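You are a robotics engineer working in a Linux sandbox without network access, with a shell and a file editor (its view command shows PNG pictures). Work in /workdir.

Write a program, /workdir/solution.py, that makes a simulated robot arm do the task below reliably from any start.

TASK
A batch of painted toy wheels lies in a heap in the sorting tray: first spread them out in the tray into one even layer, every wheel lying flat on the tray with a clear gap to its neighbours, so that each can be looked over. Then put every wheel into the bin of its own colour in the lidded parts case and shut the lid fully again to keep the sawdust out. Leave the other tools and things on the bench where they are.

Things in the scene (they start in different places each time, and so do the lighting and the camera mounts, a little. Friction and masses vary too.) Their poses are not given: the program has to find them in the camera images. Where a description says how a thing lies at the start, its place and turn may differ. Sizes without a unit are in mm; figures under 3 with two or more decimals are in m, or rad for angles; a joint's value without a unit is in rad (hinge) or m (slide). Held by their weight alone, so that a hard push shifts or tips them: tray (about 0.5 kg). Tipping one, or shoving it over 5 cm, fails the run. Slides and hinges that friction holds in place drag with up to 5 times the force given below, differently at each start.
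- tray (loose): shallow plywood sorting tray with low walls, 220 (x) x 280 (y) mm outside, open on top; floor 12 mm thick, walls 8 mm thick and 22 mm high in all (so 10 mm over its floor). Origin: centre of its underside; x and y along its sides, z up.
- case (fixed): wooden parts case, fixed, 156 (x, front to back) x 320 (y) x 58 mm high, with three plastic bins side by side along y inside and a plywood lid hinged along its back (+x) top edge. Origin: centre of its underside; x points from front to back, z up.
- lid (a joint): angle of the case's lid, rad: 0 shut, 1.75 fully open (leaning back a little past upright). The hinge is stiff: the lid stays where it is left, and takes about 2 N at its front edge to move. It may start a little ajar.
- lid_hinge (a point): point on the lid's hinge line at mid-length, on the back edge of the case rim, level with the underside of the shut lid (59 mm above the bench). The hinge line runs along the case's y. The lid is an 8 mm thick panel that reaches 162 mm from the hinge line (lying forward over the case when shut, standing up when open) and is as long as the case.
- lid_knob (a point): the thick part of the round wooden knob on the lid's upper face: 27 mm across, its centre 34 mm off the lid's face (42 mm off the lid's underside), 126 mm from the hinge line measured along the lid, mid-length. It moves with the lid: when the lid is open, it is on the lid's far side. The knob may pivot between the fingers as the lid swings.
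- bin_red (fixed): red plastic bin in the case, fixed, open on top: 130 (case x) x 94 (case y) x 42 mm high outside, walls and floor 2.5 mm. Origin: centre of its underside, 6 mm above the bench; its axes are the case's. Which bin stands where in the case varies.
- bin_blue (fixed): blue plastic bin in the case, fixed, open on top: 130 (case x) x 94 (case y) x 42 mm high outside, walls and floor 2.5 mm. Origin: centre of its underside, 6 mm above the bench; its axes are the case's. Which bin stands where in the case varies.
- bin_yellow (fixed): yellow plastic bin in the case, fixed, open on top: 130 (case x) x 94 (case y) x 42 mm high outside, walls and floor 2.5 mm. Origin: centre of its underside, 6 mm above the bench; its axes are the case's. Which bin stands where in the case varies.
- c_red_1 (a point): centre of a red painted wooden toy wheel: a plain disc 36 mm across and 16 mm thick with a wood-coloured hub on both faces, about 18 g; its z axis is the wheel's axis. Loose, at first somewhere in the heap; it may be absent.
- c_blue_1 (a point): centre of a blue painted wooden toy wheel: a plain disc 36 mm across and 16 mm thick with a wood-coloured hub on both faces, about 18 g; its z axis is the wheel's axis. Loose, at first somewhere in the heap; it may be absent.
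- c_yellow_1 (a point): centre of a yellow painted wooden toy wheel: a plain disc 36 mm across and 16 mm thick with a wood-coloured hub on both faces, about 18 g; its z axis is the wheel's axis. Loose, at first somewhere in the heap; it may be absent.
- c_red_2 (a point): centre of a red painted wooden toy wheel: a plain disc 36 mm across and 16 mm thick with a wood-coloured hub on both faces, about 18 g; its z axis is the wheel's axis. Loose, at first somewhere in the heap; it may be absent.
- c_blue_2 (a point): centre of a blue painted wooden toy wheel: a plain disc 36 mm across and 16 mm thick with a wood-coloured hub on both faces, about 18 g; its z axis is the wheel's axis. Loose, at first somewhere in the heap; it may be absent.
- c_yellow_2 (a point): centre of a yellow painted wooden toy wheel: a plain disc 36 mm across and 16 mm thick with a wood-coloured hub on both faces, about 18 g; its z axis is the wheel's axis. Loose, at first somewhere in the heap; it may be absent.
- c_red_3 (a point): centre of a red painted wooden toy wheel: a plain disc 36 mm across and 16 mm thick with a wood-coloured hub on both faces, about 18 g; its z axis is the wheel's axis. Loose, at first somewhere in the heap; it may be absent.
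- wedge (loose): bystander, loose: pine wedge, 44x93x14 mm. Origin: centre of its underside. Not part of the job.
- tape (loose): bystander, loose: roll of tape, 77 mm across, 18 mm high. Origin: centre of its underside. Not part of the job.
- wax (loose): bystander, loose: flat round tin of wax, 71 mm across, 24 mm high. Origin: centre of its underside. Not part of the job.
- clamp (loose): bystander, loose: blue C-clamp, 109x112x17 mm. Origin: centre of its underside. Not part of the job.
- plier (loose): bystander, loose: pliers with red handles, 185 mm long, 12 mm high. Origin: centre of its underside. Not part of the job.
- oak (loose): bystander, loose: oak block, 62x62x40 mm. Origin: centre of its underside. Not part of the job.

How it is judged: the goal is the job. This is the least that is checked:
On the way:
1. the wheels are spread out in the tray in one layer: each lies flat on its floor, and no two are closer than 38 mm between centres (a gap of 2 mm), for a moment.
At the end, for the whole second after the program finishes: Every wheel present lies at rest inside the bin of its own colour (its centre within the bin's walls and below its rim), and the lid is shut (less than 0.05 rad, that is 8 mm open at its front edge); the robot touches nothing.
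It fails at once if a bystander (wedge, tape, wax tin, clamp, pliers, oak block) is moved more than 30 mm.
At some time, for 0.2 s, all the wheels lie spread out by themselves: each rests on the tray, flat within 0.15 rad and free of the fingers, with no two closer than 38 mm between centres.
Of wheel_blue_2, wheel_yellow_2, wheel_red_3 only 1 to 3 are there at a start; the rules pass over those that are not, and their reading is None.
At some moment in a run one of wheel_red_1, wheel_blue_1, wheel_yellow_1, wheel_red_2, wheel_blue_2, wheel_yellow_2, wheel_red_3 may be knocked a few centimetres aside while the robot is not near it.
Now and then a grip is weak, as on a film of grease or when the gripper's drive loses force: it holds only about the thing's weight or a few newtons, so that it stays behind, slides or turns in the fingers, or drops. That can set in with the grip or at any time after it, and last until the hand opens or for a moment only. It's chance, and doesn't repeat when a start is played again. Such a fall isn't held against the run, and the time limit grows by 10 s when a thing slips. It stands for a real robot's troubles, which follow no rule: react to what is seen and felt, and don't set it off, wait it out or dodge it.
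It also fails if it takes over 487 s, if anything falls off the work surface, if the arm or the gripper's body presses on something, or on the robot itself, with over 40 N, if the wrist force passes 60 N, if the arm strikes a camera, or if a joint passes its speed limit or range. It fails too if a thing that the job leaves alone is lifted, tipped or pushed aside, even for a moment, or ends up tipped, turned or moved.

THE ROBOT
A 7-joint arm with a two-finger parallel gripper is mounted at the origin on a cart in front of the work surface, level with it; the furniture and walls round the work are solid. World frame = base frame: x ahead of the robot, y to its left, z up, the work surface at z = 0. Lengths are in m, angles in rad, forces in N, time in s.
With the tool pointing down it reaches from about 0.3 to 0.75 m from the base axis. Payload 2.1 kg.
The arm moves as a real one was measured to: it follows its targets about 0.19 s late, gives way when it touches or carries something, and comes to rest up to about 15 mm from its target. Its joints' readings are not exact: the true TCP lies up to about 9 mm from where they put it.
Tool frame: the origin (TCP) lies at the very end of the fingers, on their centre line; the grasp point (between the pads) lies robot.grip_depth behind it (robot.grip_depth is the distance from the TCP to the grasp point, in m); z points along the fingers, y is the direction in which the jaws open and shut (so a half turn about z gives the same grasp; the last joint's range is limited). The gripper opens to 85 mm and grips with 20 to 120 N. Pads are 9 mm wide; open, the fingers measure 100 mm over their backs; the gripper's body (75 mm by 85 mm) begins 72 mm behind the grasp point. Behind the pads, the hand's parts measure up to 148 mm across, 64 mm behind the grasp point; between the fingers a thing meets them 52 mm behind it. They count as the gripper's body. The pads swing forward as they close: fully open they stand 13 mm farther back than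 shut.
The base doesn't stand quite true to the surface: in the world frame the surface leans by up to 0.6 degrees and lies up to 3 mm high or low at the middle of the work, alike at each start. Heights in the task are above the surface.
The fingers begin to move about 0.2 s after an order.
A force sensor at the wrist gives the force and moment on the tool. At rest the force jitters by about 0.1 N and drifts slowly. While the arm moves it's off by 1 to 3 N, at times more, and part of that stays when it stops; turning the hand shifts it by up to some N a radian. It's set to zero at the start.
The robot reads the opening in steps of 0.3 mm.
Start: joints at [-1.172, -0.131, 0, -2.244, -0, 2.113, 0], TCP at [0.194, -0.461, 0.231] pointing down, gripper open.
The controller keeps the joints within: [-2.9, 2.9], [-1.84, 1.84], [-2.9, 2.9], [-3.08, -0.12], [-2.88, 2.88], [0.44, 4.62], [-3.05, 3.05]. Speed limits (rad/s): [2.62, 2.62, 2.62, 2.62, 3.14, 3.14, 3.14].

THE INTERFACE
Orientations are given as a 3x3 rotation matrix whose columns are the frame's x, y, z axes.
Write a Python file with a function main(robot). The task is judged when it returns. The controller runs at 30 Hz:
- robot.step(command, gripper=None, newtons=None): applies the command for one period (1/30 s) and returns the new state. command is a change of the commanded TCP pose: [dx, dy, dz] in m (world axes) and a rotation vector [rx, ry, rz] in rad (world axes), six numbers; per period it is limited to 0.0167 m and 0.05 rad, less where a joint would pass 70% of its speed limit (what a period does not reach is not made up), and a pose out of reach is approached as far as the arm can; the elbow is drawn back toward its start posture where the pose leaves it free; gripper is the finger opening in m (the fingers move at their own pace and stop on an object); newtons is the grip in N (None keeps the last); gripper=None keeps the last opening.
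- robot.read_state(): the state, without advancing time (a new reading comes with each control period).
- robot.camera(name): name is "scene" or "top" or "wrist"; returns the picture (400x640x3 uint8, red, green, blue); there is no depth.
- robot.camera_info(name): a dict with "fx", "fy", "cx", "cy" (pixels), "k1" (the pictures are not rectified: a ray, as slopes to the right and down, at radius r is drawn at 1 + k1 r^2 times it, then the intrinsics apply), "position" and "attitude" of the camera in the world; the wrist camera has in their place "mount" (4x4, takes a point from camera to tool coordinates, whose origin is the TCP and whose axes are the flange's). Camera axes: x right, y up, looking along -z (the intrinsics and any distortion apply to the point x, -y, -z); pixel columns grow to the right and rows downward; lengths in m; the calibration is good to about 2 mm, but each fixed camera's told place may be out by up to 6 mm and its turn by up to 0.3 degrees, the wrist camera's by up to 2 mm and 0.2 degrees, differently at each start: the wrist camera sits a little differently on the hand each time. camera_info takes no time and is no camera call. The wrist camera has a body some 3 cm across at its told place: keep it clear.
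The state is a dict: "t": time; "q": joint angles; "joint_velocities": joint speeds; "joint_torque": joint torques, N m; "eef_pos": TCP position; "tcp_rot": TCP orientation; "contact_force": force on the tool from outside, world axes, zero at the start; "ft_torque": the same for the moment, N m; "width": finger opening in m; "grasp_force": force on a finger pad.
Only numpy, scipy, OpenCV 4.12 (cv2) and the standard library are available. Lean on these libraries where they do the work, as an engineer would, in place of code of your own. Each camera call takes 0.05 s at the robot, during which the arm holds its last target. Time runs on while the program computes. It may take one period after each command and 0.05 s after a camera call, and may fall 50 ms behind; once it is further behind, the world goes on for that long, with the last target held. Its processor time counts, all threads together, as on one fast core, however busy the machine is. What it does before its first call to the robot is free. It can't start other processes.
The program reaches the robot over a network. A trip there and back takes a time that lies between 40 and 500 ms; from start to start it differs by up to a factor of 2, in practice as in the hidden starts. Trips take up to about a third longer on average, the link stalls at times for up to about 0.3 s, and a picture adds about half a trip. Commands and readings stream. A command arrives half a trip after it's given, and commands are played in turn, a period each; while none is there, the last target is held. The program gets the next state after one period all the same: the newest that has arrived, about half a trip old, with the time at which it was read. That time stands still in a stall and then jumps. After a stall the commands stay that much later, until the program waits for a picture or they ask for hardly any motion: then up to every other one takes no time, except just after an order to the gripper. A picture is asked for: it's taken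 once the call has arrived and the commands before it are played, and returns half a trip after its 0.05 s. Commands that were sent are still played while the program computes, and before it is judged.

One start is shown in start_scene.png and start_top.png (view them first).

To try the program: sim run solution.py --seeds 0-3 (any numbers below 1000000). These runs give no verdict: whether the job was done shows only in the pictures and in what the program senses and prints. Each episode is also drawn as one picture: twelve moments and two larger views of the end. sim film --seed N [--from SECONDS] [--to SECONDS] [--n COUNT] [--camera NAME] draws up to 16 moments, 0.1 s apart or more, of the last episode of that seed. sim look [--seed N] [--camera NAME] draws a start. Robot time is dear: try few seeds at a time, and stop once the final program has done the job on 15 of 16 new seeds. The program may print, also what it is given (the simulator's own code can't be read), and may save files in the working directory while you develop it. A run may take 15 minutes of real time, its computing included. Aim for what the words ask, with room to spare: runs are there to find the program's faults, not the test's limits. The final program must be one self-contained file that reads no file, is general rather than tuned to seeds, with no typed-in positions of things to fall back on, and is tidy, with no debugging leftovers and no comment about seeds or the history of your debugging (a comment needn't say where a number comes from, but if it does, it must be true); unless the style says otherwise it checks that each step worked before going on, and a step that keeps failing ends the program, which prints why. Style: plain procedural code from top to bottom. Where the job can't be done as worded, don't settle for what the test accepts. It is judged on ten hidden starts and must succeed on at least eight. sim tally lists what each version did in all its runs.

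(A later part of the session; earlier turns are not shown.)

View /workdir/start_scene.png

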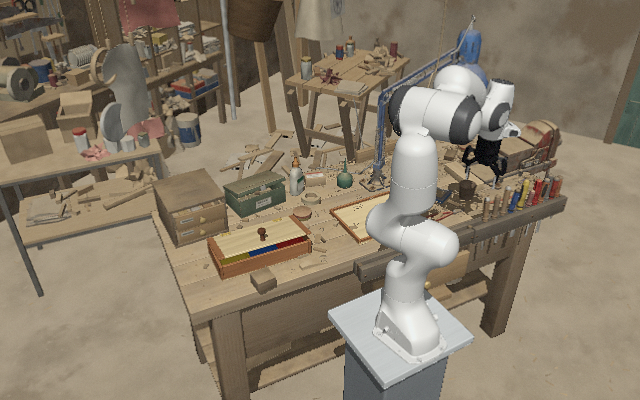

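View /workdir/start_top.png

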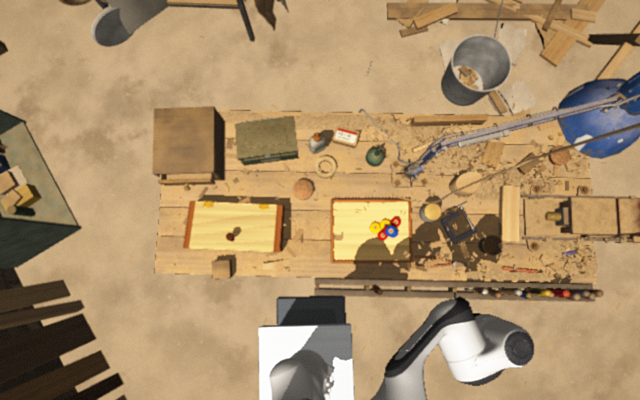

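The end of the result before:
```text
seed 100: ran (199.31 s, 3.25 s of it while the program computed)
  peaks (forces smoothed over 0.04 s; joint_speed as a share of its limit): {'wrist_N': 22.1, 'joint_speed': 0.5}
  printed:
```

```bash
cd /workdir; sim tally; cat > sm.py <<'E'
import pickle,sys,numpy as np
for f in sys.argv[1:]:
    T=open(f).read().split('\n');L=pickle.load(open(f[:-3]+'pkl','rb'))[1];F=np.linalg.norm(L[:,9:12],axis=1)
    print(f,'%.0f s'%L[-1,0],'picks',sum('PICK' in l for l in T),[l.strip()[:60] for l in T if any(k in l for k in ('False','DRAG','STRAYS','GONE','LID'))],'F>6',sorted(set((np.round(L[F>6,0]/3)*3).astype(int).tolist())),[l for l in T if 'missed' in l][-1].split('missed')[1])
E
python3 sm.py $(ls -t d/r*.txt | head -6)
```

```text
version 1, e1.py: 1 runs, on seeds 0; peak wrist force 0 N, highest fall 0 mm, largest shift of a thing to be left alone 0 mm
version 2, e2.py: 3 runs, on seeds 0,2,4; peak wrist force 2 N, highest fall 0 mm, largest shift of a thing to be left alone 0 mm
version 3, e3.py: 1 runs, on seeds 1; peak wrist force 1 N, highest fall 0 mm, largest shift of a thing to be left alone 0 mm
version 4, dev.py: 1 runs, on seeds 2; peak wrist force 11 N, highest fall 1 mm, largest shift of a thing to be left alone 0 mm
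version 5, dev.py: 1 runs, on seeds 4; peak wrist force 29 N, highest fall 6 mm, largest shift of a thing to be left alone 0 mm
version 6, dev.py: 2 runs, on seeds 17,23; peak wrist force 22 N, highest fall 4 mm, largest shift of a thing to be left alone 0 mm
version 7, injA.py: 1 runs, on seeds 10; peak wrist force 23 N, highest fall 57 mm, largest shift of a thing to be left alone 0 mm
version 8, injB.py: 1 runs, on seeds 18; peak wrist force 13 N, highest fall 2 mm, largest shift of a thing to be left alone 0 mm
version 9, injB.py: 1 runs, on seeds 18; peak wrist force 22 N, highest fall 18 mm, largest shift of a thing to be left alone 0 mm
version 10, dev.py: 3 runs, on seeds 100-102; peak wrist force 25 N, highest fall 2 mm, largest shift of a thing to be left alone 0 mm
version 11, devlook.py: 12 runs, on seeds 20,25-26,35,43,67,77,110-114; peak wrist force 11 N, highest fall 0 mm, largest shift of a thing to be left alone 0 mm
version 12, dev.py: 4 runs, on seeds 100,120-122; peak wrist force 23 N, highest fall 2 mm, largest shift of a thing to be left alone 0 mm
The program as it stands hasn't run.
d/r393189.txt 242 s picks 13 ['117.8 LID 1.590', '242.5 LID -0.020'] F>6 [9, 24, 39, 66, 93, 108, 111, 114, 138, 153, 168, 183, 189, 198, 222, 234, 237, 240]  [0. 0. 0. 0. 0. 0.]
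d/r371505.txt 201 s picks 9 ['95.3 LID 1.600', '200.6 LID -0.025'] F>6 [9, 39, 69, 72, 84, 87, 90, 93, 120, 132, 159, 168, 189, 192, 195, 198]  [0. 0. 0. 0. 0. 0.]
d/r364465.txt 198 s picks 9 ['101.9 LID 1.625', '197.7 LID -0.030'] F>6 [9, 24, 66, 93, 96, 99, 132, 156, 162, 171, 192, 195]  [0. 0. 0. 0. 0. 0.]
d/r360896.txt 202 s picks 9 ['95.6 LID 1.580', '201.8 LID -0.025'] F>6 [27, 39, 54, 69, 84, 87, 90, 93, 105, 123, 129, 138, 153, 171, 192, 195, 198]  [0. 0. 0. 0. 0. 0.]
d/r381635.txt 21 s picks 0 [] F>6 [9]  [0. 0. 0. 0. 0. 0.]
d/r405859.txt 22 s picks 0 [] F>6 [9]  [0. 0. 0. 0. 0. 0.]
```

```bash
cd /workdir; python3 - <<'E'
import pickle,numpy as np
np.set_printoptions(precision=1,suppress=True,linewidth=200)
for k in ('393189','360896'):
    L=pickle.load(open('d/r%s.pkl'%k,'rb'))[1];F=np.linalg.norm(L[:,9:12],axis=1);idx=np.nonzero(F>6)[0]
    for g in np.split(idx,np.nonzero(np.diff(idx)>20)[0]+1):
        i=g[F[g].argmax()];print(k,'%.1f'%L[i,0],len(g),L[i,9:12],'z',L[i,8]*1000//1,'w',L[i-3:i+4:3,12]*1000,L[i,13]//1)
E
sim film --seed 122 --from 215 --to 230 --n 4 --camera wrist
```

```text
393189 9.9 16 [-3.9  0.5  6.7] z 17.0 w [0. 0. 0.] 3.0
393189 25.4 1 [-1.6  0.5  5.9] z 52.0 w [51.1 35.3 33.3] 9.0
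393189 39.1 1 [-1.9  0.7  8.2] z 36.0 w [50.2 35.3 33.3] 9.0
393189 65.5 1 [-1.8  0.8 10. ] z 20.0 w [50.2 35.3 33.3] 10.0
393189 92.3 1 [-1.6  1.3  9.2] z 21.0 w [50.2 35.3 33.3] 9.0
393189 110.8 184 [-10.9   0.3   3.6] z 184.0 w [22.4 22.4 22.4] 79.0
393189 139.4 1 [-2.3  0.7  9.9] z 21.0 w [50.2 35.3 33.3] 9.0
393189 152.9 1 [-2.   0.9  9.6] z 20.0 w [50.2 35.3 33.3] 9.0
393189 167.3 1 [-1.6  0.6  7.6] z 21.0 w [50.2 35.3 33.3] 9.0
393189 182.8 1 [-2.  -0.   8.6] z 20.0 w [51.1 35.3 33.3] 9.0
393189 189.3 2 [ 0.9  6.5 -6.8] z 26.0 w [33.3 40.3 45.9] 5.0
393189 198.2 1 [-1.7  1.  11.4] z 20.0 w [50.2 35.3 33.3] 10.0
393189 221.7 1 [ 0.9  8.7 -4.9] z 29.0 w [33.3 44.2 45.9] 4.0
393189 232.5 12 [ 5.9 -0.7 -2.3] z 202.0 w [0. 0. 0.] 2.0
393189 239.1 48 [-4.6 -0.6 21.4] z 74.0 w [0. 0. 0.] 10.0
360896 26.0 1 [-1.1 -0.3  7.5] z 52.0 w [48.8 35.3 33.7] 10.0
360896 40.2 1 [-1.6  0.6  9.3] z 36.0 w [50.2 35.3 33.7] 10.0
360896 55.0 1 [-6.   1.2 20.3] z 20.0 w [48.8 34.3 33.7] 29.0
360896 68.6 1 [-5.9  1.7 20.4] z 20.0 w [50.2 34.  33.3] 28.0
360896 85.3 205 [-5.5 12.8  4.5] z 102.0 w [47.8 33.  22.4] 7.0
360896 103.6 1 [-6.7  1.2 19.5] z 20.0 w [48.8 34.3 33.7] 29.0
360896 122.2 1 [-2.2 -0.1  9.4] z 19.0 w [48.8 35.3 33.7] 10.0
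360896 129.6 1 [-5.3 -2.7 23.7] z 25.0 w [32.7 32.7 32.7] 47.0
360896 138.3 1 [-4.9  1.7 18. ] z 20.0 w [50.2 34.  33.3] 28.0
360896 153.3 1 [-5.5  2.8 20.2] z 20.0 w [52.5 34.  33.3] 27.0
360896 171.6 1 [-2.   1.3 11.2] z 19.0 w [48.8 35.3 33.7] 10.0
360896 198.4 197 [-5.7 -0.9 22.8] z 73.0 w [0. 0. 0.] 11.0
picture: /workdir/pics/part_3_122.png
```

View /workdir/pics/part_3_122.png

```bash
cd /workdir; cat solution.py; awk 'length>120' solution.py | wc -l; grep -A9 'CARRY' d/r393189.txt | tail -12;  grep 'CARRY' d/r393189.txt | tail -7
```

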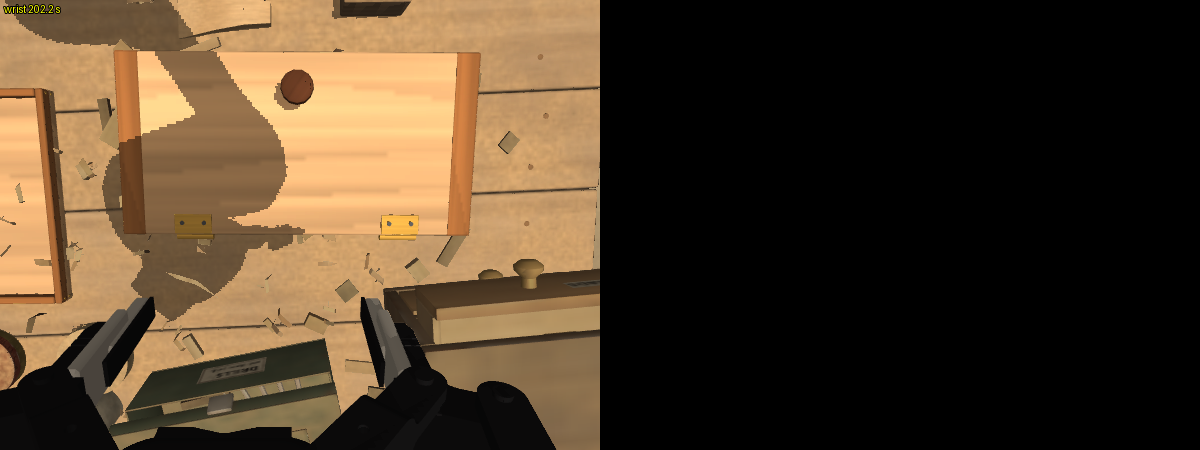

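```text
"""Spread a heap of toy wheels out in their tray, sort them into the case's bins, shut the lid.

The top camera gives the rough places of the tray and the case. Everything that is gripped is
measured with the wrist camera, in the frame that the arm's own readings define.
Lengths are in m, angles in rad, forces in N.
"""
from itertools import product
from types import SimpleNamespace

import cv2
import numpy as np
from scipy.ndimage import map_coordinates
from scipy.optimize import least_squares
from scipy.spatial.transform import Rotation

COLOURS = ("red", "blue", "yellow")
UP = np.array([0.0, 0.0, 1.0])
PERIOD = 1 / 30
RIM_TURNS = np.linspace(0, 2 * np.pi, 40, endpoint=False)
RIM_CIRCLE = np.c_[np.cos(RIM_TURNS), np.sin(RIM_TURNS)]

WHEEL_RADIUS, WHEEL_HALF = 0.018, 0.008
SEEN_RADIUS, SEEN_HALF, HUB_RADIUS = 0.0176, 0.0065, 0.00825  # as a wheel measures in the wrist camera
TRAY_HALF, TRAY_WALL, TRAY_FLOOR, TRAY_RIM = np.array([0.110, 0.140]), 0.008, 0.012, 0.022
CASE_HALF, CASE_RIM, HINGE_HEIGHT = np.array([0.078, 0.160]), 0.058, 0.059
LID_REACH, LID_THICK, BATTEN_WIDTH = 0.162, 0.008, 0.018
KNOB_REACH, KNOB_RISE, KNOB_RADIUS = 0.126, 0.042, 0.0135
BIN_HALF, BIN_PITCH, BIN_FLOOR, BIN_RIM = np.array([0.0625, 0.0445]), 0.097, 0.0085, 0.048


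class Failure(Exception):
    """A step kept failing; the message says which."""


# ---------------------------------------------------------------- geometry

def turn(vector):
    return Rotation.from_rotvec(vector).as_matrix()


def turn_between(start, end):
    return Rotation.from_matrix(end @ start.T).as_rotvec()


def hand_down(yaw, lean=0.0):
    """Tool attitude pointing down. The camera is on the -x side; `lean` swings the fingertips to +x."""
    return turn(yaw * UP) @ np.diag([1.0, -1.0, -1.0]) @ turn([0.0, lean, 0.0])


def to_world(thing, points):
    return np.asarray(points) @ turn(thing.yaw * UP).T + thing.pos


def to_local(thing, points):
    return (np.asarray(points) - thing.pos) @ turn(thing.yaw * UP)


def over_tray(tray, point, inset=TRAY_WALL):
    return bool(np.all(np.abs(to_local(tray, point)[:2]) < TRAY_HALF - inset))


def over_case(case, point, margin=0.0):
    return bool(np.all(np.abs(to_local(case, point)[:2]) < CASE_HALF + margin))


def on_lid(angle, reach, y, rise):
    """Case coordinates of points `reach` from the hinge line and `rise` off the lid's underside."""
    c, s = np.cos(angle), np.sin(angle)
    return np.stack(np.broadcast_arrays(CASE_HALF[0] - reach * c + rise * s, y,
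                                        HINGE_HEIGHT + reach * s + rise * c), axis=-1)


def project(view, points):
    local = (np.asarray(points) - view.pos) @ view.rot
    slope = local[..., :2] * [1, -1] / -local[..., 2:]
    slope = slope * (1 + view.k1 * np.minimum((slope ** 2).sum(-1, keepdims=True), 2.0))
    return slope * view.focal + view.centre


def rays(view, pixels):
    drawn = (np.asarray(pixels) - view.centre) / view.focal
    slope = drawn
    for _ in range(3):
        slope = drawn / (1 + view.k1 * (slope ** 2).sum(-1, keepdims=True))
    return np.concatenate([slope * [1, -1], -np.ones_like(slope[..., :1])], axis=-1) @ view.rot.T


def at_height(view, pixels, height):
    ray = rays(view, pixels)
    return view.pos + ray * (height - view.pos[2]) / ray[..., 2:]


def sample(image, pixels):
    return map_coordinates(image, [pixels[..., 1], pixels[..., 0]], order=1, mode="nearest")


# ---------------------------------------------------------------- pictures

VIVID = 0.05  # paint scores over 0 even in shadow and sheen, and most of a wheel scores over this


def make_view(image, info, state=None):
    """A picture with its camera pose and colour ratios, which shadows hardly change."""
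    view = SimpleNamespace(image=image, focal=np.array([info["fx"], info["fy"]]), k1=info["k1"],
                           centre=np.array([info["cx"], info["cy"]]), size=np.array(image.shape[1::-1]))
    if "mount" in info:
        view.pos = state["eef_pos"] + state["tcp_rot"] @ info["mount"][:3, 3]
        view.rot = state["tcp_rot"] @ info["mount"][:3, :3]
        fingertips = state["eef_pos"] - 0.004 * state["tcp_rot"][:, 2]
        view.last_row = project(view, fingertips)[1]
    else:
        view.pos, view.rot, view.last_row = info["position"], info["attitude"], view.size[1] - 1
    r, g, b = view.channels = cv2.split(cv2.GaussianBlur(image.astype(np.float32), (0, 0), 0.6))
    redness, yellowness, view.blueness = (r - g) / (r + g + 6), (g - b) / (g + b + 6), (b - r) / (b + r + 6)
    bare_wood = np.percentile(redness[:int(view.last_row)], 55)
    view.redness, view.brown = redness, np.clip((redness - max(bare_wood, 0.07) - 0.025) / 0.06, 0, 1)
    lit = (np.maximum(r, b) - 22) / 100
    grey_fingers = 0.12 * (np.arange(len(r)) > view.last_row)[:, None]
    view.paint = {"red": np.minimum((r - 2 * g + b) / (r + g + b + 9) - 0.115, lit),
                  "blue": np.minimum(0.6 * (view.blueness - 0.02 - grey_fingers), lit),
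                  "yellow": np.minimum(np.minimum(1.4 * (yellowness - 0.26), 3 * (0.18 - redness)), lit)}
    return view


def in_sight(view, pixels):
    """Whether pixels lie in the part of the picture that the fingers never cover."""
    return np.all((pixels > 2) & (pixels < [view.size[0] - 3, view.last_row]), axis=-1)


# ---------------------------------------------------------------- finding the tray and the case

def tray_pattern():
    """Points of the tray, labelled 1 on its brown rim and 0 on the pale wood to both sides."""
    points, labels = [], []
    for inset, height, label in ((-0.003, TRAY_RIM, 0), (0.003, TRAY_RIM, 1),
                                 (0.005, TRAY_RIM, 1), (0.012, TRAY_FLOOR, 0)):
        x, y = TRAY_HALF - inset
        for t in np.linspace(-0.95, 0.95, 24):
            points += [(x, t * y, height), (-x, t * y, height), (t * x, y, height), (t * x, -y, height)]
            labels += [label] * 4
    return np.array(points), np.array(labels)


def lid_pattern(angle):
    """Points of the lid, labelled 1 on its brown end battens and knob and 0 just beside them."""
    outer, inner, gap = CASE_HALF[1], CASE_HALF[1] - BATTEN_WIDTH, 0.003
    rows = []
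    for side in (-1, 1):
        for reach in np.linspace(0.012, LID_REACH - 0.01, 14):
            rows += [(reach, side * y, LID_THICK, label) for y, label in
                     ((outer + gap, 0), (outer - gap, 1), (inner + gap, 1), (inner - gap, 0))]
        for y in np.linspace(inner + 0.004, outer - 0.004, 6):
            rows += [(reach, side * y, LID_THICK, label) for reach, label in
                     ((-gap, 0), (gap, 1), (LID_REACH - gap, 1))]
    for t in np.linspace(0, 2 * np.pi, 32, endpoint=False):
        rows += [(KNOB_REACH + r * np.cos(t), r * np.sin(t), KNOB_RISE, label) for r, label in
                 ((KNOB_RADIUS - gap, 1), (KNOB_RADIUS + gap, 0))]
    reach, y, rise, labels = np.array(rows).T
    return on_lid(angle, reach, y, rise), labels


def search_bench(view, pattern, avoid=None):
    """Rough pose of a pattern anywhere in the arm's reach, by correlation on a plan of the bench."""
    points, labels = pattern
    cell, half = 0.003, 64
    x, y = np.meshgrid(np.arange(0.25, 0.80, cell), np.arange(-0.65, 0.65, cell), indexing="ij")
    places = np.dstack([x, y, np.full_like(x, np.median(points[:, 2]))])
    plan = sample(view.redness, project(view, places))
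    plan = np.clip((plan - np.median(plan)) / 0.1, -0.5, 1)
    if avoid is not None:
        plan[np.all(np.abs(to_local(avoid, places)[..., :2]) < TRAY_HALF + 0.005, axis=-1)] = 0
    weights = np.where(labels > 0, 1 / labels.sum(), -1 / (1 - labels).sum())
    best = None
    for yaw in np.arange(-0.6, 0.61, 0.03):
        kernel = np.zeros((2 * half + 1, 2 * half + 1), np.float32)
        cells = np.round((points @ turn(yaw * UP).T)[:, :2] / cell).astype(int) + half
        np.add.at(kernel, tuple(cells.T), weights)
        score = cv2.filter2D(plan, -1, kernel, borderType=cv2.BORDER_CONSTANT)
        at = np.unravel_index(score.argmax(), score.shape)
        if best is None or score[at] > best.match:
            best = SimpleNamespace(pos=places[at] * [1, 1, 0], yaw=yaw, angle=0.0, match=score[at])
    return best


def fit_pattern(views, pattern, guess, slack):
    """Refine x, y, z, yaw and lid angle on close views; `slack` is how far each may be from the guess."""
    start = np.r_[guess.pos, guess.yaw, guess.angle]

    def unpack(x):
        return SimpleNamespace(pos=x[:3], yaw=x[3], angle=x[4])

    def misfit(x, images, seen):
        points, labels = pattern(x[4])
        points = to_world(unpack(x), points)
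        return np.concatenate([(sample(image, project(view, points)) - labels)[mask]
                               for view, image, mask in zip(views, images, seen)])

    x = start
    for blur in (8, 4, 2, 1):
        images = [cv2.GaussianBlur(view.brown, (0, 0), blur) for view in views]
        seen = [in_sight(view, project(view, to_world(unpack(x), pattern(x[4])[0]))) for view in views]
        x = least_squares(lambda x: np.r_[misfit(x, images, seen), 0.3 * (x - start) / slack], x,
                          x_scale=[0.001, 0.001, 0.002, 0.01, 0.02], max_nfev=15).x
    found = unpack(x)
    found.match = 1 - 2 * np.abs(misfit(x, images, seen)).mean()
    return found


def lid_angle(view, case):
    """The angle at which the lid's knob, battens and pale panel best match the view, and how well."""
    painted = (np.max(list(view.paint.values()), axis=0) > VIVID).astype(np.float32)
    brown, not_pale = (cv2.GaussianBlur(image, (0, 0), 1.5)
                       for image in (view.brown * (1 - painted), np.maximum(view.brown, painted)))
    reach, y = np.meshgrid(np.linspace(0.06, LID_REACH - 0.005, 10), [-0.12, -0.08, -0.04, 0.04, 0.08, 0.12])
    along, sides = reach[0, :, None], np.array([-1, 1])
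    angles, scores = np.arange(-0.06, 1.8, 0.005), []
    for angle in angles:
        def seen(image, *where):
            return sample(image, project(view, to_world(case, on_lid(angle, *where))).reshape(-1, 2)).mean()

        knob = to_world(case, on_lid(angle, KNOB_REACH, 0.0, KNOB_RISE))
        inner, outer = (sample(brown, project(view, knob + radius * RIM_CIRCLE @ view.rot[:, :2].T)).mean()
                        for radius in (0.7 * KNOB_RADIUS, 1.25 * KNOB_RADIUS))
        batten, beside = (seen(brown, along[..., None], np.outer(sides, CASE_HALF[1] + offsets), LID_THICK)
                          for offsets in (np.array([0.003 - BATTEN_WIDTH, -0.003]),
                                          np.array([-0.003 - BATTEN_WIDTH, 0.003])))
        scores.append(inner - outer + batten - beside - seen(not_pale, reach, y, LID_THICK))
    return angles[np.argmax(scores)], max(scores)


# ---------------------------------------------------------------- finding wheels

def wheel_outline(view, pose):
    """Pixels of both rims of a wheel; a pose is its centre and the turn of its axis from upright."""
    frame = turn([pose[3], pose[4], 0.0])
    rim = pose[:3] + SEEN_RADIUS * RIM_CIRCLE @ frame[:, :2].T
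    return project(view, np.r_[rim + SEEN_HALF * frame[:, 2], rim - SEEN_HALF * frame[:, 2]])


def outline_misfit(view, pose, pixels):
    """Distance of pixels outside a wheel's silhouette, and the silhouette's normal there."""
    beyond = pixels @ RIM_CIRCLE.T - (wheel_outline(view, pose) @ RIM_CIRCLE.T).max(0)
    return beyond.max(1), beyond.argmax(1)


def hub_misfit(view, pose, hub_rays):
    """Distance, in pixels, of rays from the edge of a wheel's upper hub."""
    axis = turn([pose[3], pose[4], 0.0])[:, 2]
    face = pose[:3] + WHEEL_HALF * axis - view.pos
    depth = face @ axis / (hub_rays @ axis)
    radius = np.linalg.norm(hub_rays * depth[:, None] - face, axis=1)
    return (radius - HUB_RADIUS) * view.focal[0] / np.abs(depth)


def paint_edges(view, mask):
    """Sub-pixel points where a paint ends, and the directions that lead out of it."""
    contours, _ = cv2.findContours(mask, cv2.RETR_LIST, cv2.CHAIN_APPROX_NONE)
    points = np.concatenate([np.empty((0, 2))] + [contour[:, 0] for contour in contours if len(contour) > 12])
    smooth = cv2.GaussianBlur(mask.astype(np.float32), (0, 0), 1.5)
    normals = np.stack([sample(smooth, points - d) - sample(smooth, points + d) for d in np.eye(2)], axis=1)
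    normals /= np.linalg.norm(normals, axis=1, keepdims=True) + 1e-9
    offsets = np.arange(-1.5, 2.6, 0.5)
    across = points[:, None] + offsets[:, None] * normals[:, None]
    colours = np.stack([sample(channel, across) for channel in view.channels], axis=-1)
    colours -= colours[:, -1:]
    paint_share = (colours * colours[:, :1]).sum(-1) / ((colours[:, :1] ** 2).sum(-1) + 1e-6)
    half_way = offsets[0] + 0.5 * (np.clip(paint_share, 0, 1).sum(1) - 0.5)
    return points + half_way[:, None] * normals, normals


def fit_wheel(view, pose, edges, hub, height_slack):
    """Fit a wheel's pose to the edge of its hub and to what shows of its silhouette."""
    points, normals = edges
    centre = project(view, pose[:3])
    radius = np.ptp(wheel_outline(view, pose), axis=0).max() / 2
    near = np.linalg.norm(points - centre, axis=1) < 1.6 * radius
    points, normals, hub_rays, start = points[near], normals[near], rays(view, hub), pose

    def on_outline(pose, band):
        distance, sector = outline_misfit(view, pose, points)
        return (np.abs(distance) < band) & ((normals * RIM_CIRCLE[sector]).sum(1) > 0.75), sector

    for band in (0.25 * radius, 0.1 * radius, 1.2):
        rim = points[on_outline(pose, band)[0]]
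        pose = least_squares(
            lambda p: np.r_[hub_misfit(view, p, hub_rays), outline_misfit(view, p, rim)[0],
                            (p[2] - start[2]) / height_slack, 3 * (p[3:] - start[3:])],
            pose, loss="soft_l1", f_scale=0.4, x_scale=[0.001, 0.001, 0.005, 0.1, 0.1], max_nfev=8).x
    agree, sector = on_outline(pose, 0.9)
    hub_error = np.abs(hub_misfit(view, pose, hub_rays)).mean() if len(hub) else 0.0
    axis = turn([pose[3], pose[4], 0.0])[:, 2]
    axis = axis * np.copysign(1, axis[2])
    return SimpleNamespace(pose=pose, pos=pose[:3].copy(), axis=axis, tilt=np.arccos(min(axis[2], 1.0)),
                           hub_error=hub_error, outline=len(set(sector[agree] // 2)) / (len(RIM_TURNS) // 2))


def wheel_from_hub(view, contour, edges, floor):
    """The wheel whose hub is this hole in the paint, or None if the hole is no whole hub."""
    centre, axes, _ = cv2.fitEllipse(contour)
    centre, length = np.array(centre), max(axes) - 1
    ray = rays(view, centre)
    face = view.pos + ray * 2 * HUB_RADIUS * view.focal[0] / max(length, 1)
    if not -0.04 < face[2] - floor < 0.11 or cv2.contourArea(contour) < 0.85 * np.pi * np.prod(axes) / 4:
        return None
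    around = np.median(sample(view.blueness, centre + 0.33 * min(axes) * RIM_CIRCLE))
    if sample(view.blueness, centre[None])[0] < around + 0.08:  # a hub has a grey axle hole
        return None
    near = edges[0][np.linalg.norm(edges[0] - centre, axis=1) < 0.6 * length + 2]
< truncated lines 309-826 >
...  if wheel.tilt > ON_EDGE and over_tray(scene.tray, wheel.pos):
        topple(arm, scene, wheel)
        return False
    if room < 0.0005:
        drag_clear(arm, scene, wheel, obstacles)
        return False
    near = obstacles[np.linalg.norm(obstacles[:, :2] - wheel.pos[:2], axis=1) < 0.05]
    above = max(wheel.pos[2] + half_height(wheel.tilt), near[:, 2].max(initial=0.0)) + 0.003
    move(arm, (raised(pose, max(above, hover - 0.015)), FAST), (raised(pose, above), SLOW), gripper=opening)
    home_in(arm, np.clip(room / 3, 0.0015, 0.0025))
    blocked = pressed(arm, 8)
    move(arm, (pose, 0.05), stop=blocked)
    settle(arm)
    if blocked(arm.state) or np.linalg.norm(pose_error(arm)[:3]) > 0.006:
        back_off(arm, hover)
        return False
    hold(arm, 0.5, gripper=0.0, newtons=WHEEL_GRIP)
    return True


def lost(state):
    return state["width"] < 0.012


def set_down(wheel, grip, spot, yaw, lean):
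    """The pose that holds a wheel, taken at pose `grip`, just over a spot."""
    rot = hand_down(yaw, lean)
    tilt = np.arccos(min(abs(rot[2] @ (wheel.axis @ hand_down(*grip[3:]))), 1.0))
    return np.r_[spot + (half_height(tilt) + 0.002) * UP + BITE * rot[:, 2], yaw, lean]


def carry(arm, scene, wheel, goal, height):
    """Carry the gripped wheel at `height` and let it go at the goal pose. Returns whether it arrived."""
    start = arm.pose
    height = max(height, start[2] + 0.025) + half_height(wheel.tilt) - WHEEL_HALF
    legs = [(raised(start, start[2] + 0.02), SLOW), (raised(start, height), FAST),
            *route(raised(start, height), raised(goal, height), scene.case, 2 * WHEEL_RADIUS)]
    arrived = move(arm, *legs, (raised(goal, height - 0.015), SLOW), stop=lost)
    if arrived:
        home_in(arm, 0.004)
        blocked = pressed(arm, 8)
        move(arm, (goal, 0.06), stop=lambda state: lost(state) or blocked(state))
        settle(arm)
        arrived = not lost(arm.state)
    if arrived:
        hold(arm, 0.4, gripper=0.046)
    else:
        print(f"A {wheel.colour} wheel slipped from the fingers; looking for it again.")
    move(arm, (raised(arm.pose, max(height, arm.pose[2])), 2 * SLOW))
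    return arrived


# ---------------------------------------------------------------- spreading the wheels out

FEWEST_WHEELS = 5
SPACING = 0.052  # least distance between the centres of spread wheels


def room_round(points, wheels, hidden):
    """Distance from each point to the nearest wheel's centre."""
    centres = np.array([wheel.pos for wheel in wheels]).reshape(-1, 3)
    to_centres, to_paint = (np.linalg.norm(points[:, None, :2] - things[:, :2], axis=2).min(1, initial=1.0)
                            for things in (centres, hidden))
    return np.minimum(to_centres, to_paint + WHEEL_RADIUS)


def free_spot(tray, wheels, hidden):
    """A spot on the tray's floor clear of the wheels; one of an even 3 x 4 pattern if any of those is free."""
    cells = np.array(list(product(range(9), range(13))))
    grid, in_pattern = cells / [4, 6] - 1, np.all(cells % 4 == 0, axis=1)
    spots = to_world(tray, np.c_[grid * (TRAY_HALF - 0.048), np.full(len(grid), TRAY_FLOOR)])
    room = room_round(spots, wheels, hidden)
    return spots[np.argmax(np.minimum(room, SPACING + 0.005) + 0.001 * (in_pattern + np.abs(grid).sum(1)) + 0.005 * room)]


def room_for(wheel, wheels, hidden):
    return room_round(wheel.pos[None], [other for other in wheels if other is not wheel], hidden)[0]


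def times_near(wheel, places):
    return sum(np.linalg.norm((wheel.pos - place)[:2]) < 0.010 for place in places)


def lies_apart(scene, wheel, wheels, hidden, seen_flat):
    flat = wheel.tilt < FLAT and wheel.rise < WHEEL_HALF or times_near(wheel, seen_flat)
    return (flat and over_tray(scene.tray, wheel.pos, TRAY_WALL + 0.014)
            and room_for(wheel, wheels, hidden) > SPACING)


def spread_wheels(arm, scene):
    """Move wheels to free spots, highest first, until one view shows them all flat and apart."""
    dropped, tried, seen_flat = False, [], []

    def priority(wheel):
        finger_room = plan_grip(wheel, obstacles_for(scene, wheel, wheels, hidden), scene.case.yaw)[2]
        return (wheel.rise + min(finger_room, 0.008) - 0.05 * min(room_for(wheel, wheels, hidden), SPACING)
                - 0.008 * times_near(wheel, tried))

    for _ in range(20):
        wheels, hidden = survey_tray(arm, scene)
        crowded = [wheel for wheel in wheels if not lies_apart(scene, wheel, wheels, hidden, seen_flat)]
        if not crowded and not len(hidden):
            crowded = search_for_strays(arm, scene) if dropped or len(wheels) < FEWEST_WHEELS else []
            if not crowded and not dropped:
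                return wheels
            dropped = bool(crowded)
        if not crowded:
            continue

        chosen = max(crowded, key=priority)
        tried.append(chosen.pos)
        seen = look_closely(arm, scene, chosen, wheels, hidden)
        if seen is None:
            continue
        wheel, others, obstacles = seen
        if room_for(chosen, wheels, hidden) > SPACING and lies_apart(scene, wheel, others, hidden, []):
            seen_flat.append(chosen.pos)  # the close look is the better judge of tilt and height
            continue
        if not pick(arm, scene, wheel, obstacles):
            continue
        spot = free_spot(scene.tray, others, hidden)
        yaw = plan_grip(SimpleNamespace(pos=spot + WHEEL_HALF * UP, tilt=0.0), obstacles, arm.pose[3])[0][3]
        height = max([spot[2] + 0.016] + [other.pos[2] + half_height(other.tilt) for other in others]) + 0.02
        if not over_tray(scene.tray, wheel.pos):
            height = max(height, scene.case.pos[2] + CASE_RIM + 0.025)
        dropped |= not carry(arm, scene, wheel, set_down(wheel, arm.pose, spot, yaw, 0.0), height)
    raise Failure("the wheels could not be spread out")


# ---------------------------------------------------------------- the lid

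MAX_REACH = 0.77
LID_OPEN, LID_OPEN_ENOUGH, LID_SHUT = 1.62, 1.4, 0.035


def open_lid(arm, scene):
    """Swing the lid up by its knob, which pivots between the pads."""
    case = scene.case
    depth = arm.robot.grip_depth - 0.003

    def at_knob(angle):
        return np.r_[to_world(case, on_lid(angle, KNOB_REACH, 0.0, KNOB_RISE)) - depth * UP, case.yaw, 0.0]

    def angle_at(tcp):
        x, _, z = to_local(case, tcp + depth * UP) - on_lid(0.0, 0.0, 0.0, 0.0)
        return np.arctan2(z, -x) - np.arctan2(KNOB_RISE, KNOB_REACH)

    def swing(start, end, speed, newtons):
        """Follow the knob's arc. Returns the angles aimed at and reached: the arm gives way to the hinge."""
        while np.hypot(*at_knob(end)[:2]) > MAX_REACH:
            end -= 0.01
        strained = pressed(arm, newtons)
        move(arm, *[(at_knob(angle), speed) for angle in np.linspace(start, end, 25)],
             stop=lambda state: lost(state) or strained(state))
        settle(arm)
        return angle_at(arm.pose[:3]), angle_at(arm.state["eef_pos"])

    for _ in range(6):
        pose = at_knob(case.angle)
        move(arm, (raised(pose, max(pose[2] + 0.07, min(arm.pose[2], 0.25))), FAST),
             (raised(pose, pose[2] + 0.03), 2 * SLOW), gripper=0.06)
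        home_in(arm, 0.003)
        move(arm, (pose, 0.05), stop=pressed(arm, 10))
        home_in(arm, 0.003)
        hold(arm, 0.7, gripper=0.0, newtons=80)
        aimed, reached = swing(case.angle, LID_OPEN - 0.1, SLOW, 25)
        if not lost(arm.state):
            aimed, reached = swing(aimed, aimed + min(LID_OPEN - reached, 0.35), 0.025, 5)
        held = not lost(arm.state)
        if held:
            move(arm, (at_knob(reached), SLOW))
        hold(arm, 0.5, gripper=0.06)
        back_off(arm, max(arm.pose[2] + 0.06, case.pos[2] + 0.25))
        view = measure_lid(arm, case)
        at_a_stop = held and abs(case.angle - reached) < 0.15  # things behind the case may stop the lid early
        if case.angle > (LID_OPEN_ENOUGH - 0.25 if at_a_stop else LID_OPEN_ENOUGH):
            return view
        print(f"The lid stayed at {case.angle:.2f} rad; gripping its knob again.")
    raise Failure("the lid could not be opened")


def shut_lid(arm, scene):
    """Push the lid over from behind with shut fingers, beside the knob, and press it home."""
    case = scene.case
    y, push_reach = -np.copysign(0.07, case.pos[1]), LID_REACH - 0.024

    def on_face(angle):
        point = on_lid(angle, push_reach, y, LID_THICK + 0.0045 * np.sin(angle))
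        return np.r_[to_world(case, point), case.yaw, 0.0]

    for _ in range(3):
        start = on_face(case.angle + 0.15)
        go(arm, case, raised(start, max(start[2] + 0.05, lid_points(case)[:, 2].max() + 0.03)), 0.0)
        move(arm, (start, SLOW))
        settle(arm)
        before = arm.state["contact_force"][2]
        move(arm, *[(on_face(angle), SLOW) for angle in np.linspace(case.angle + 0.15, 0.0, 25)], stop=pressed(arm, 30))
        settle(arm)
        seated = not move(arm, (raised(arm.pose, arm.pose[2] - 0.04), 0.012),
                          stop=lambda state: state["contact_force"][2] > before + 17)
        felt = (arm.state["eef_pos"][2] - on_face(0.0)[2]) / push_reach
        back_off(arm, case.pos[2] + 0.25)
        measure_lid(arm, case)
        if seated and felt < LID_SHUT and case.angle < 2 * LID_SHUT:
            return
        print(f"The lid stayed at {case.angle:.2f} rad; pushing it again.")
    raise Failure("the lid could not be shut")


# ---------------------------------------------------------------- sorting into the bins

def find_bins(view, case):
    """The y, in the case, of each colour's bin."""
    x, y = np.meshgrid(np.linspace(-0.04, 0.03, 8), np.linspace(-0.025, 0.025, 6))
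    bins = {}
    for middle in (-BIN_PITCH, 0.0, BIN_PITCH):
        pixels = project(view, to_world(case, np.dstack([x, y + middle, np.full_like(x, BIN_RIM / 2)])))
        bins[max(COLOURS, key=lambda colour: np.median(sample(view.paint[colour], pixels)))] = middle
    if len(bins) < 3:
        raise Failure("the bins' colours could not be told apart")
    return bins


def in_own_bin(case, bins, wheel):
    return bool(np.all(np.abs(to_local(case, wheel.pos)[:2] - [0, bins[wheel.colour]]) < BIN_HALF - 0.007))


def plan_binning(scene, wheel, grip, middle, taken):
    """A spot in a bin and the pose for it: hand clear of the lid and walls, beside earlier wheels if it can be."""
    case, walls, lid = scene.case, wall_points(scene.tray, scene.case), lid_points(scene.case)
    plans = []
    for x, lean in product(np.linspace(-0.038, 0.038, 5), np.linspace(0.0, 0.5, 6)):
        spot = to_world(case, [x, middle, BIN_FLOOR])
        nearest = min([np.linalg.norm((other - spot)[:2]) for other in taken], default=1.0)
        overlap = max(1 - nearest / 0.034, 0.0)
        pose = set_down(wheel, grip, spot + 2 * WHEEL_HALF * (overlap > 0) * UP, case.yaw, lean)
        tight = max(0.004 - clearance(pose, 0.046, walls), 0.012 - clearance(pose, 0.046, lid), 0.0)
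        plans.append((-tight - 0.01 * overlap - 0.01 * x - 0.001 * lean, spot, pose))
    return max(plans, key=lambda plan: plan[0])[1:]


def sort_wheels(arm, scene, wheels, bins):
    """Carry the wheels to their bins, then look into the tray and the case until nothing is out of place."""
    case, total, binned, taken, hidden = scene.case, len(wheels), [], [], np.empty((0, 3))
    for _ in range(10):
        while wheels:
            chosen = min(wheels, key=lambda wheel: np.linalg.norm(wheel.pos - case.pos))
            seen = look_closely(arm, scene, chosen, wheels + binned, hidden)
            if seen is None:
                break
            wheel, _, obstacles = seen
            if not pick(arm, scene, wheel, obstacles):
                break
            spot, goal = plan_binning(scene, wheel, arm.pose, bins[wheel.colour], taken)
            if not carry(arm, scene, wheel, goal, case.pos[2] + CASE_RIM + 0.03):
                break
            taken.append(spot)
            wheels = [other for other in wheels if other is not chosen]

        in_case, _ = wheels_in(view_case(arm, case, 0.46), scene, case.pos[2] + BIN_FLOOR,
                               lambda point: over_case(case, point, 0.012))
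        binned = [wheel for wheel in in_case if in_own_bin(case, bins, wheel)]
        taken += [wheel.pos for wheel in binned]
        wheels, hidden = survey_tray(arm, scene)
        wheels += [wheel for wheel in in_case if not in_own_bin(case, bins, wheel)]
        if not wheels and len(binned) < total:
            wheels = search_for_strays(arm, scene)
        if not wheels and not len(hidden):
            print(f"{len(binned)} of {total} wheels show in their bins, and none anywhere else.")
            return
    raise Failure("the wheels could not all be put into their bins")


# ---------------------------------------------------------------- the job

def do_job(robot):
    arm = connect(robot)
    top = make_view(robot.camera("top"), robot.camera_info("top"))
    tray = search_bench(top, tray_pattern())
    case = search_bench(top, lid_pattern(0.1), avoid=tray)
    if min(tray.match, case.match) < 0.15:
        raise Failure("the top camera does not show the tray and the case")
    scene = SimpleNamespace(tray=tray, case=case, floor_touched=False)

    touch_tray_floor(arm, scene, free_spot(tray, *survey_tray(arm, scene)))
    locate_case(arm, scene)
    wheels = spread_wheels(arm, scene)
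    print(f"{len(wheels)} wheels lie spread out in the tray.")
    locate_case(arm, scene)
    bins = find_bins(open_lid(arm, scene), scene.case)
    sort_wheels(arm, scene, wheels, bins)
    shut_lid(arm, scene)
    print("The lid is shut.")


def main(robot):
    try:
        do_job(robot)
    except Failure as failure:
        print(f"Stopped: {failure}.")
1
 219.2   settle [ 0.5  0.5  2.2  2.5 -5.5  0.4] trim [0. 0. 0.] F [-0.1  0.   0. ] w33.3
 221.2   settle [ 0.6  3.7 -2.5  5.7  3.8 -4.2] trim [0. 0. 0.] F [-0.2 -0.1  0.7] w33.3
 222.4 CARRY True [563.5 350.   27.2] lean 0.30
 225.0 pic 27 v0.012 delay 0.34 [ 1.2  0.7 -0.9  0.3  3.9 -0.3] missed [0. 0. 0. 0. 0. 0.]
 225.0     red [567.9 338.3  25.9] t0.00 r0 o0.00 h0.09 dz3.4
 225.0     red [528.3 339.5  25.9] t0.00 r0 o0.00 h0.08 dz-3.8
 225.0     red [488.2 348.1  25.9] t0.00 r0 o0.00 h0.06 dz-0.7
 225.0     blue [524.8 243.9  25.9] t0.00 r0 o0.00 h0.06 dz1.4
 225.0     blue [481.5 249.7  31.5] t0.33 r0 o0.15 h0.10 dz-0.0
 225.0     yellow [518.1 147.5  25.9] t0.00 r0 o0.00 h0.08 dz-2.3
 225.0     yellow [480.2 152.3  25.9] t0.00 r0 o0.00 h0.08 dz-7.6
 225.0     hidden 4496
 132.0 CARRY True [485.8 353.   21.9] lean 0.00
 145.6 CARRY True [482.1 256.   21.9] lean 0.00
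 160.9 CARRY True [478.4 159.1  21.9] lean 0.00
 176.0 CARRY True [521.3 254.5  25.5] lean 0.20
 190.0 CARRY True [525.  351.5  25.5] lean 0.20
 206.4 CARRY True [517.6 157.6  25.5] lean 0.20
 222.4 CARRY True [563.5 350.   27.2] lean 0.30
```

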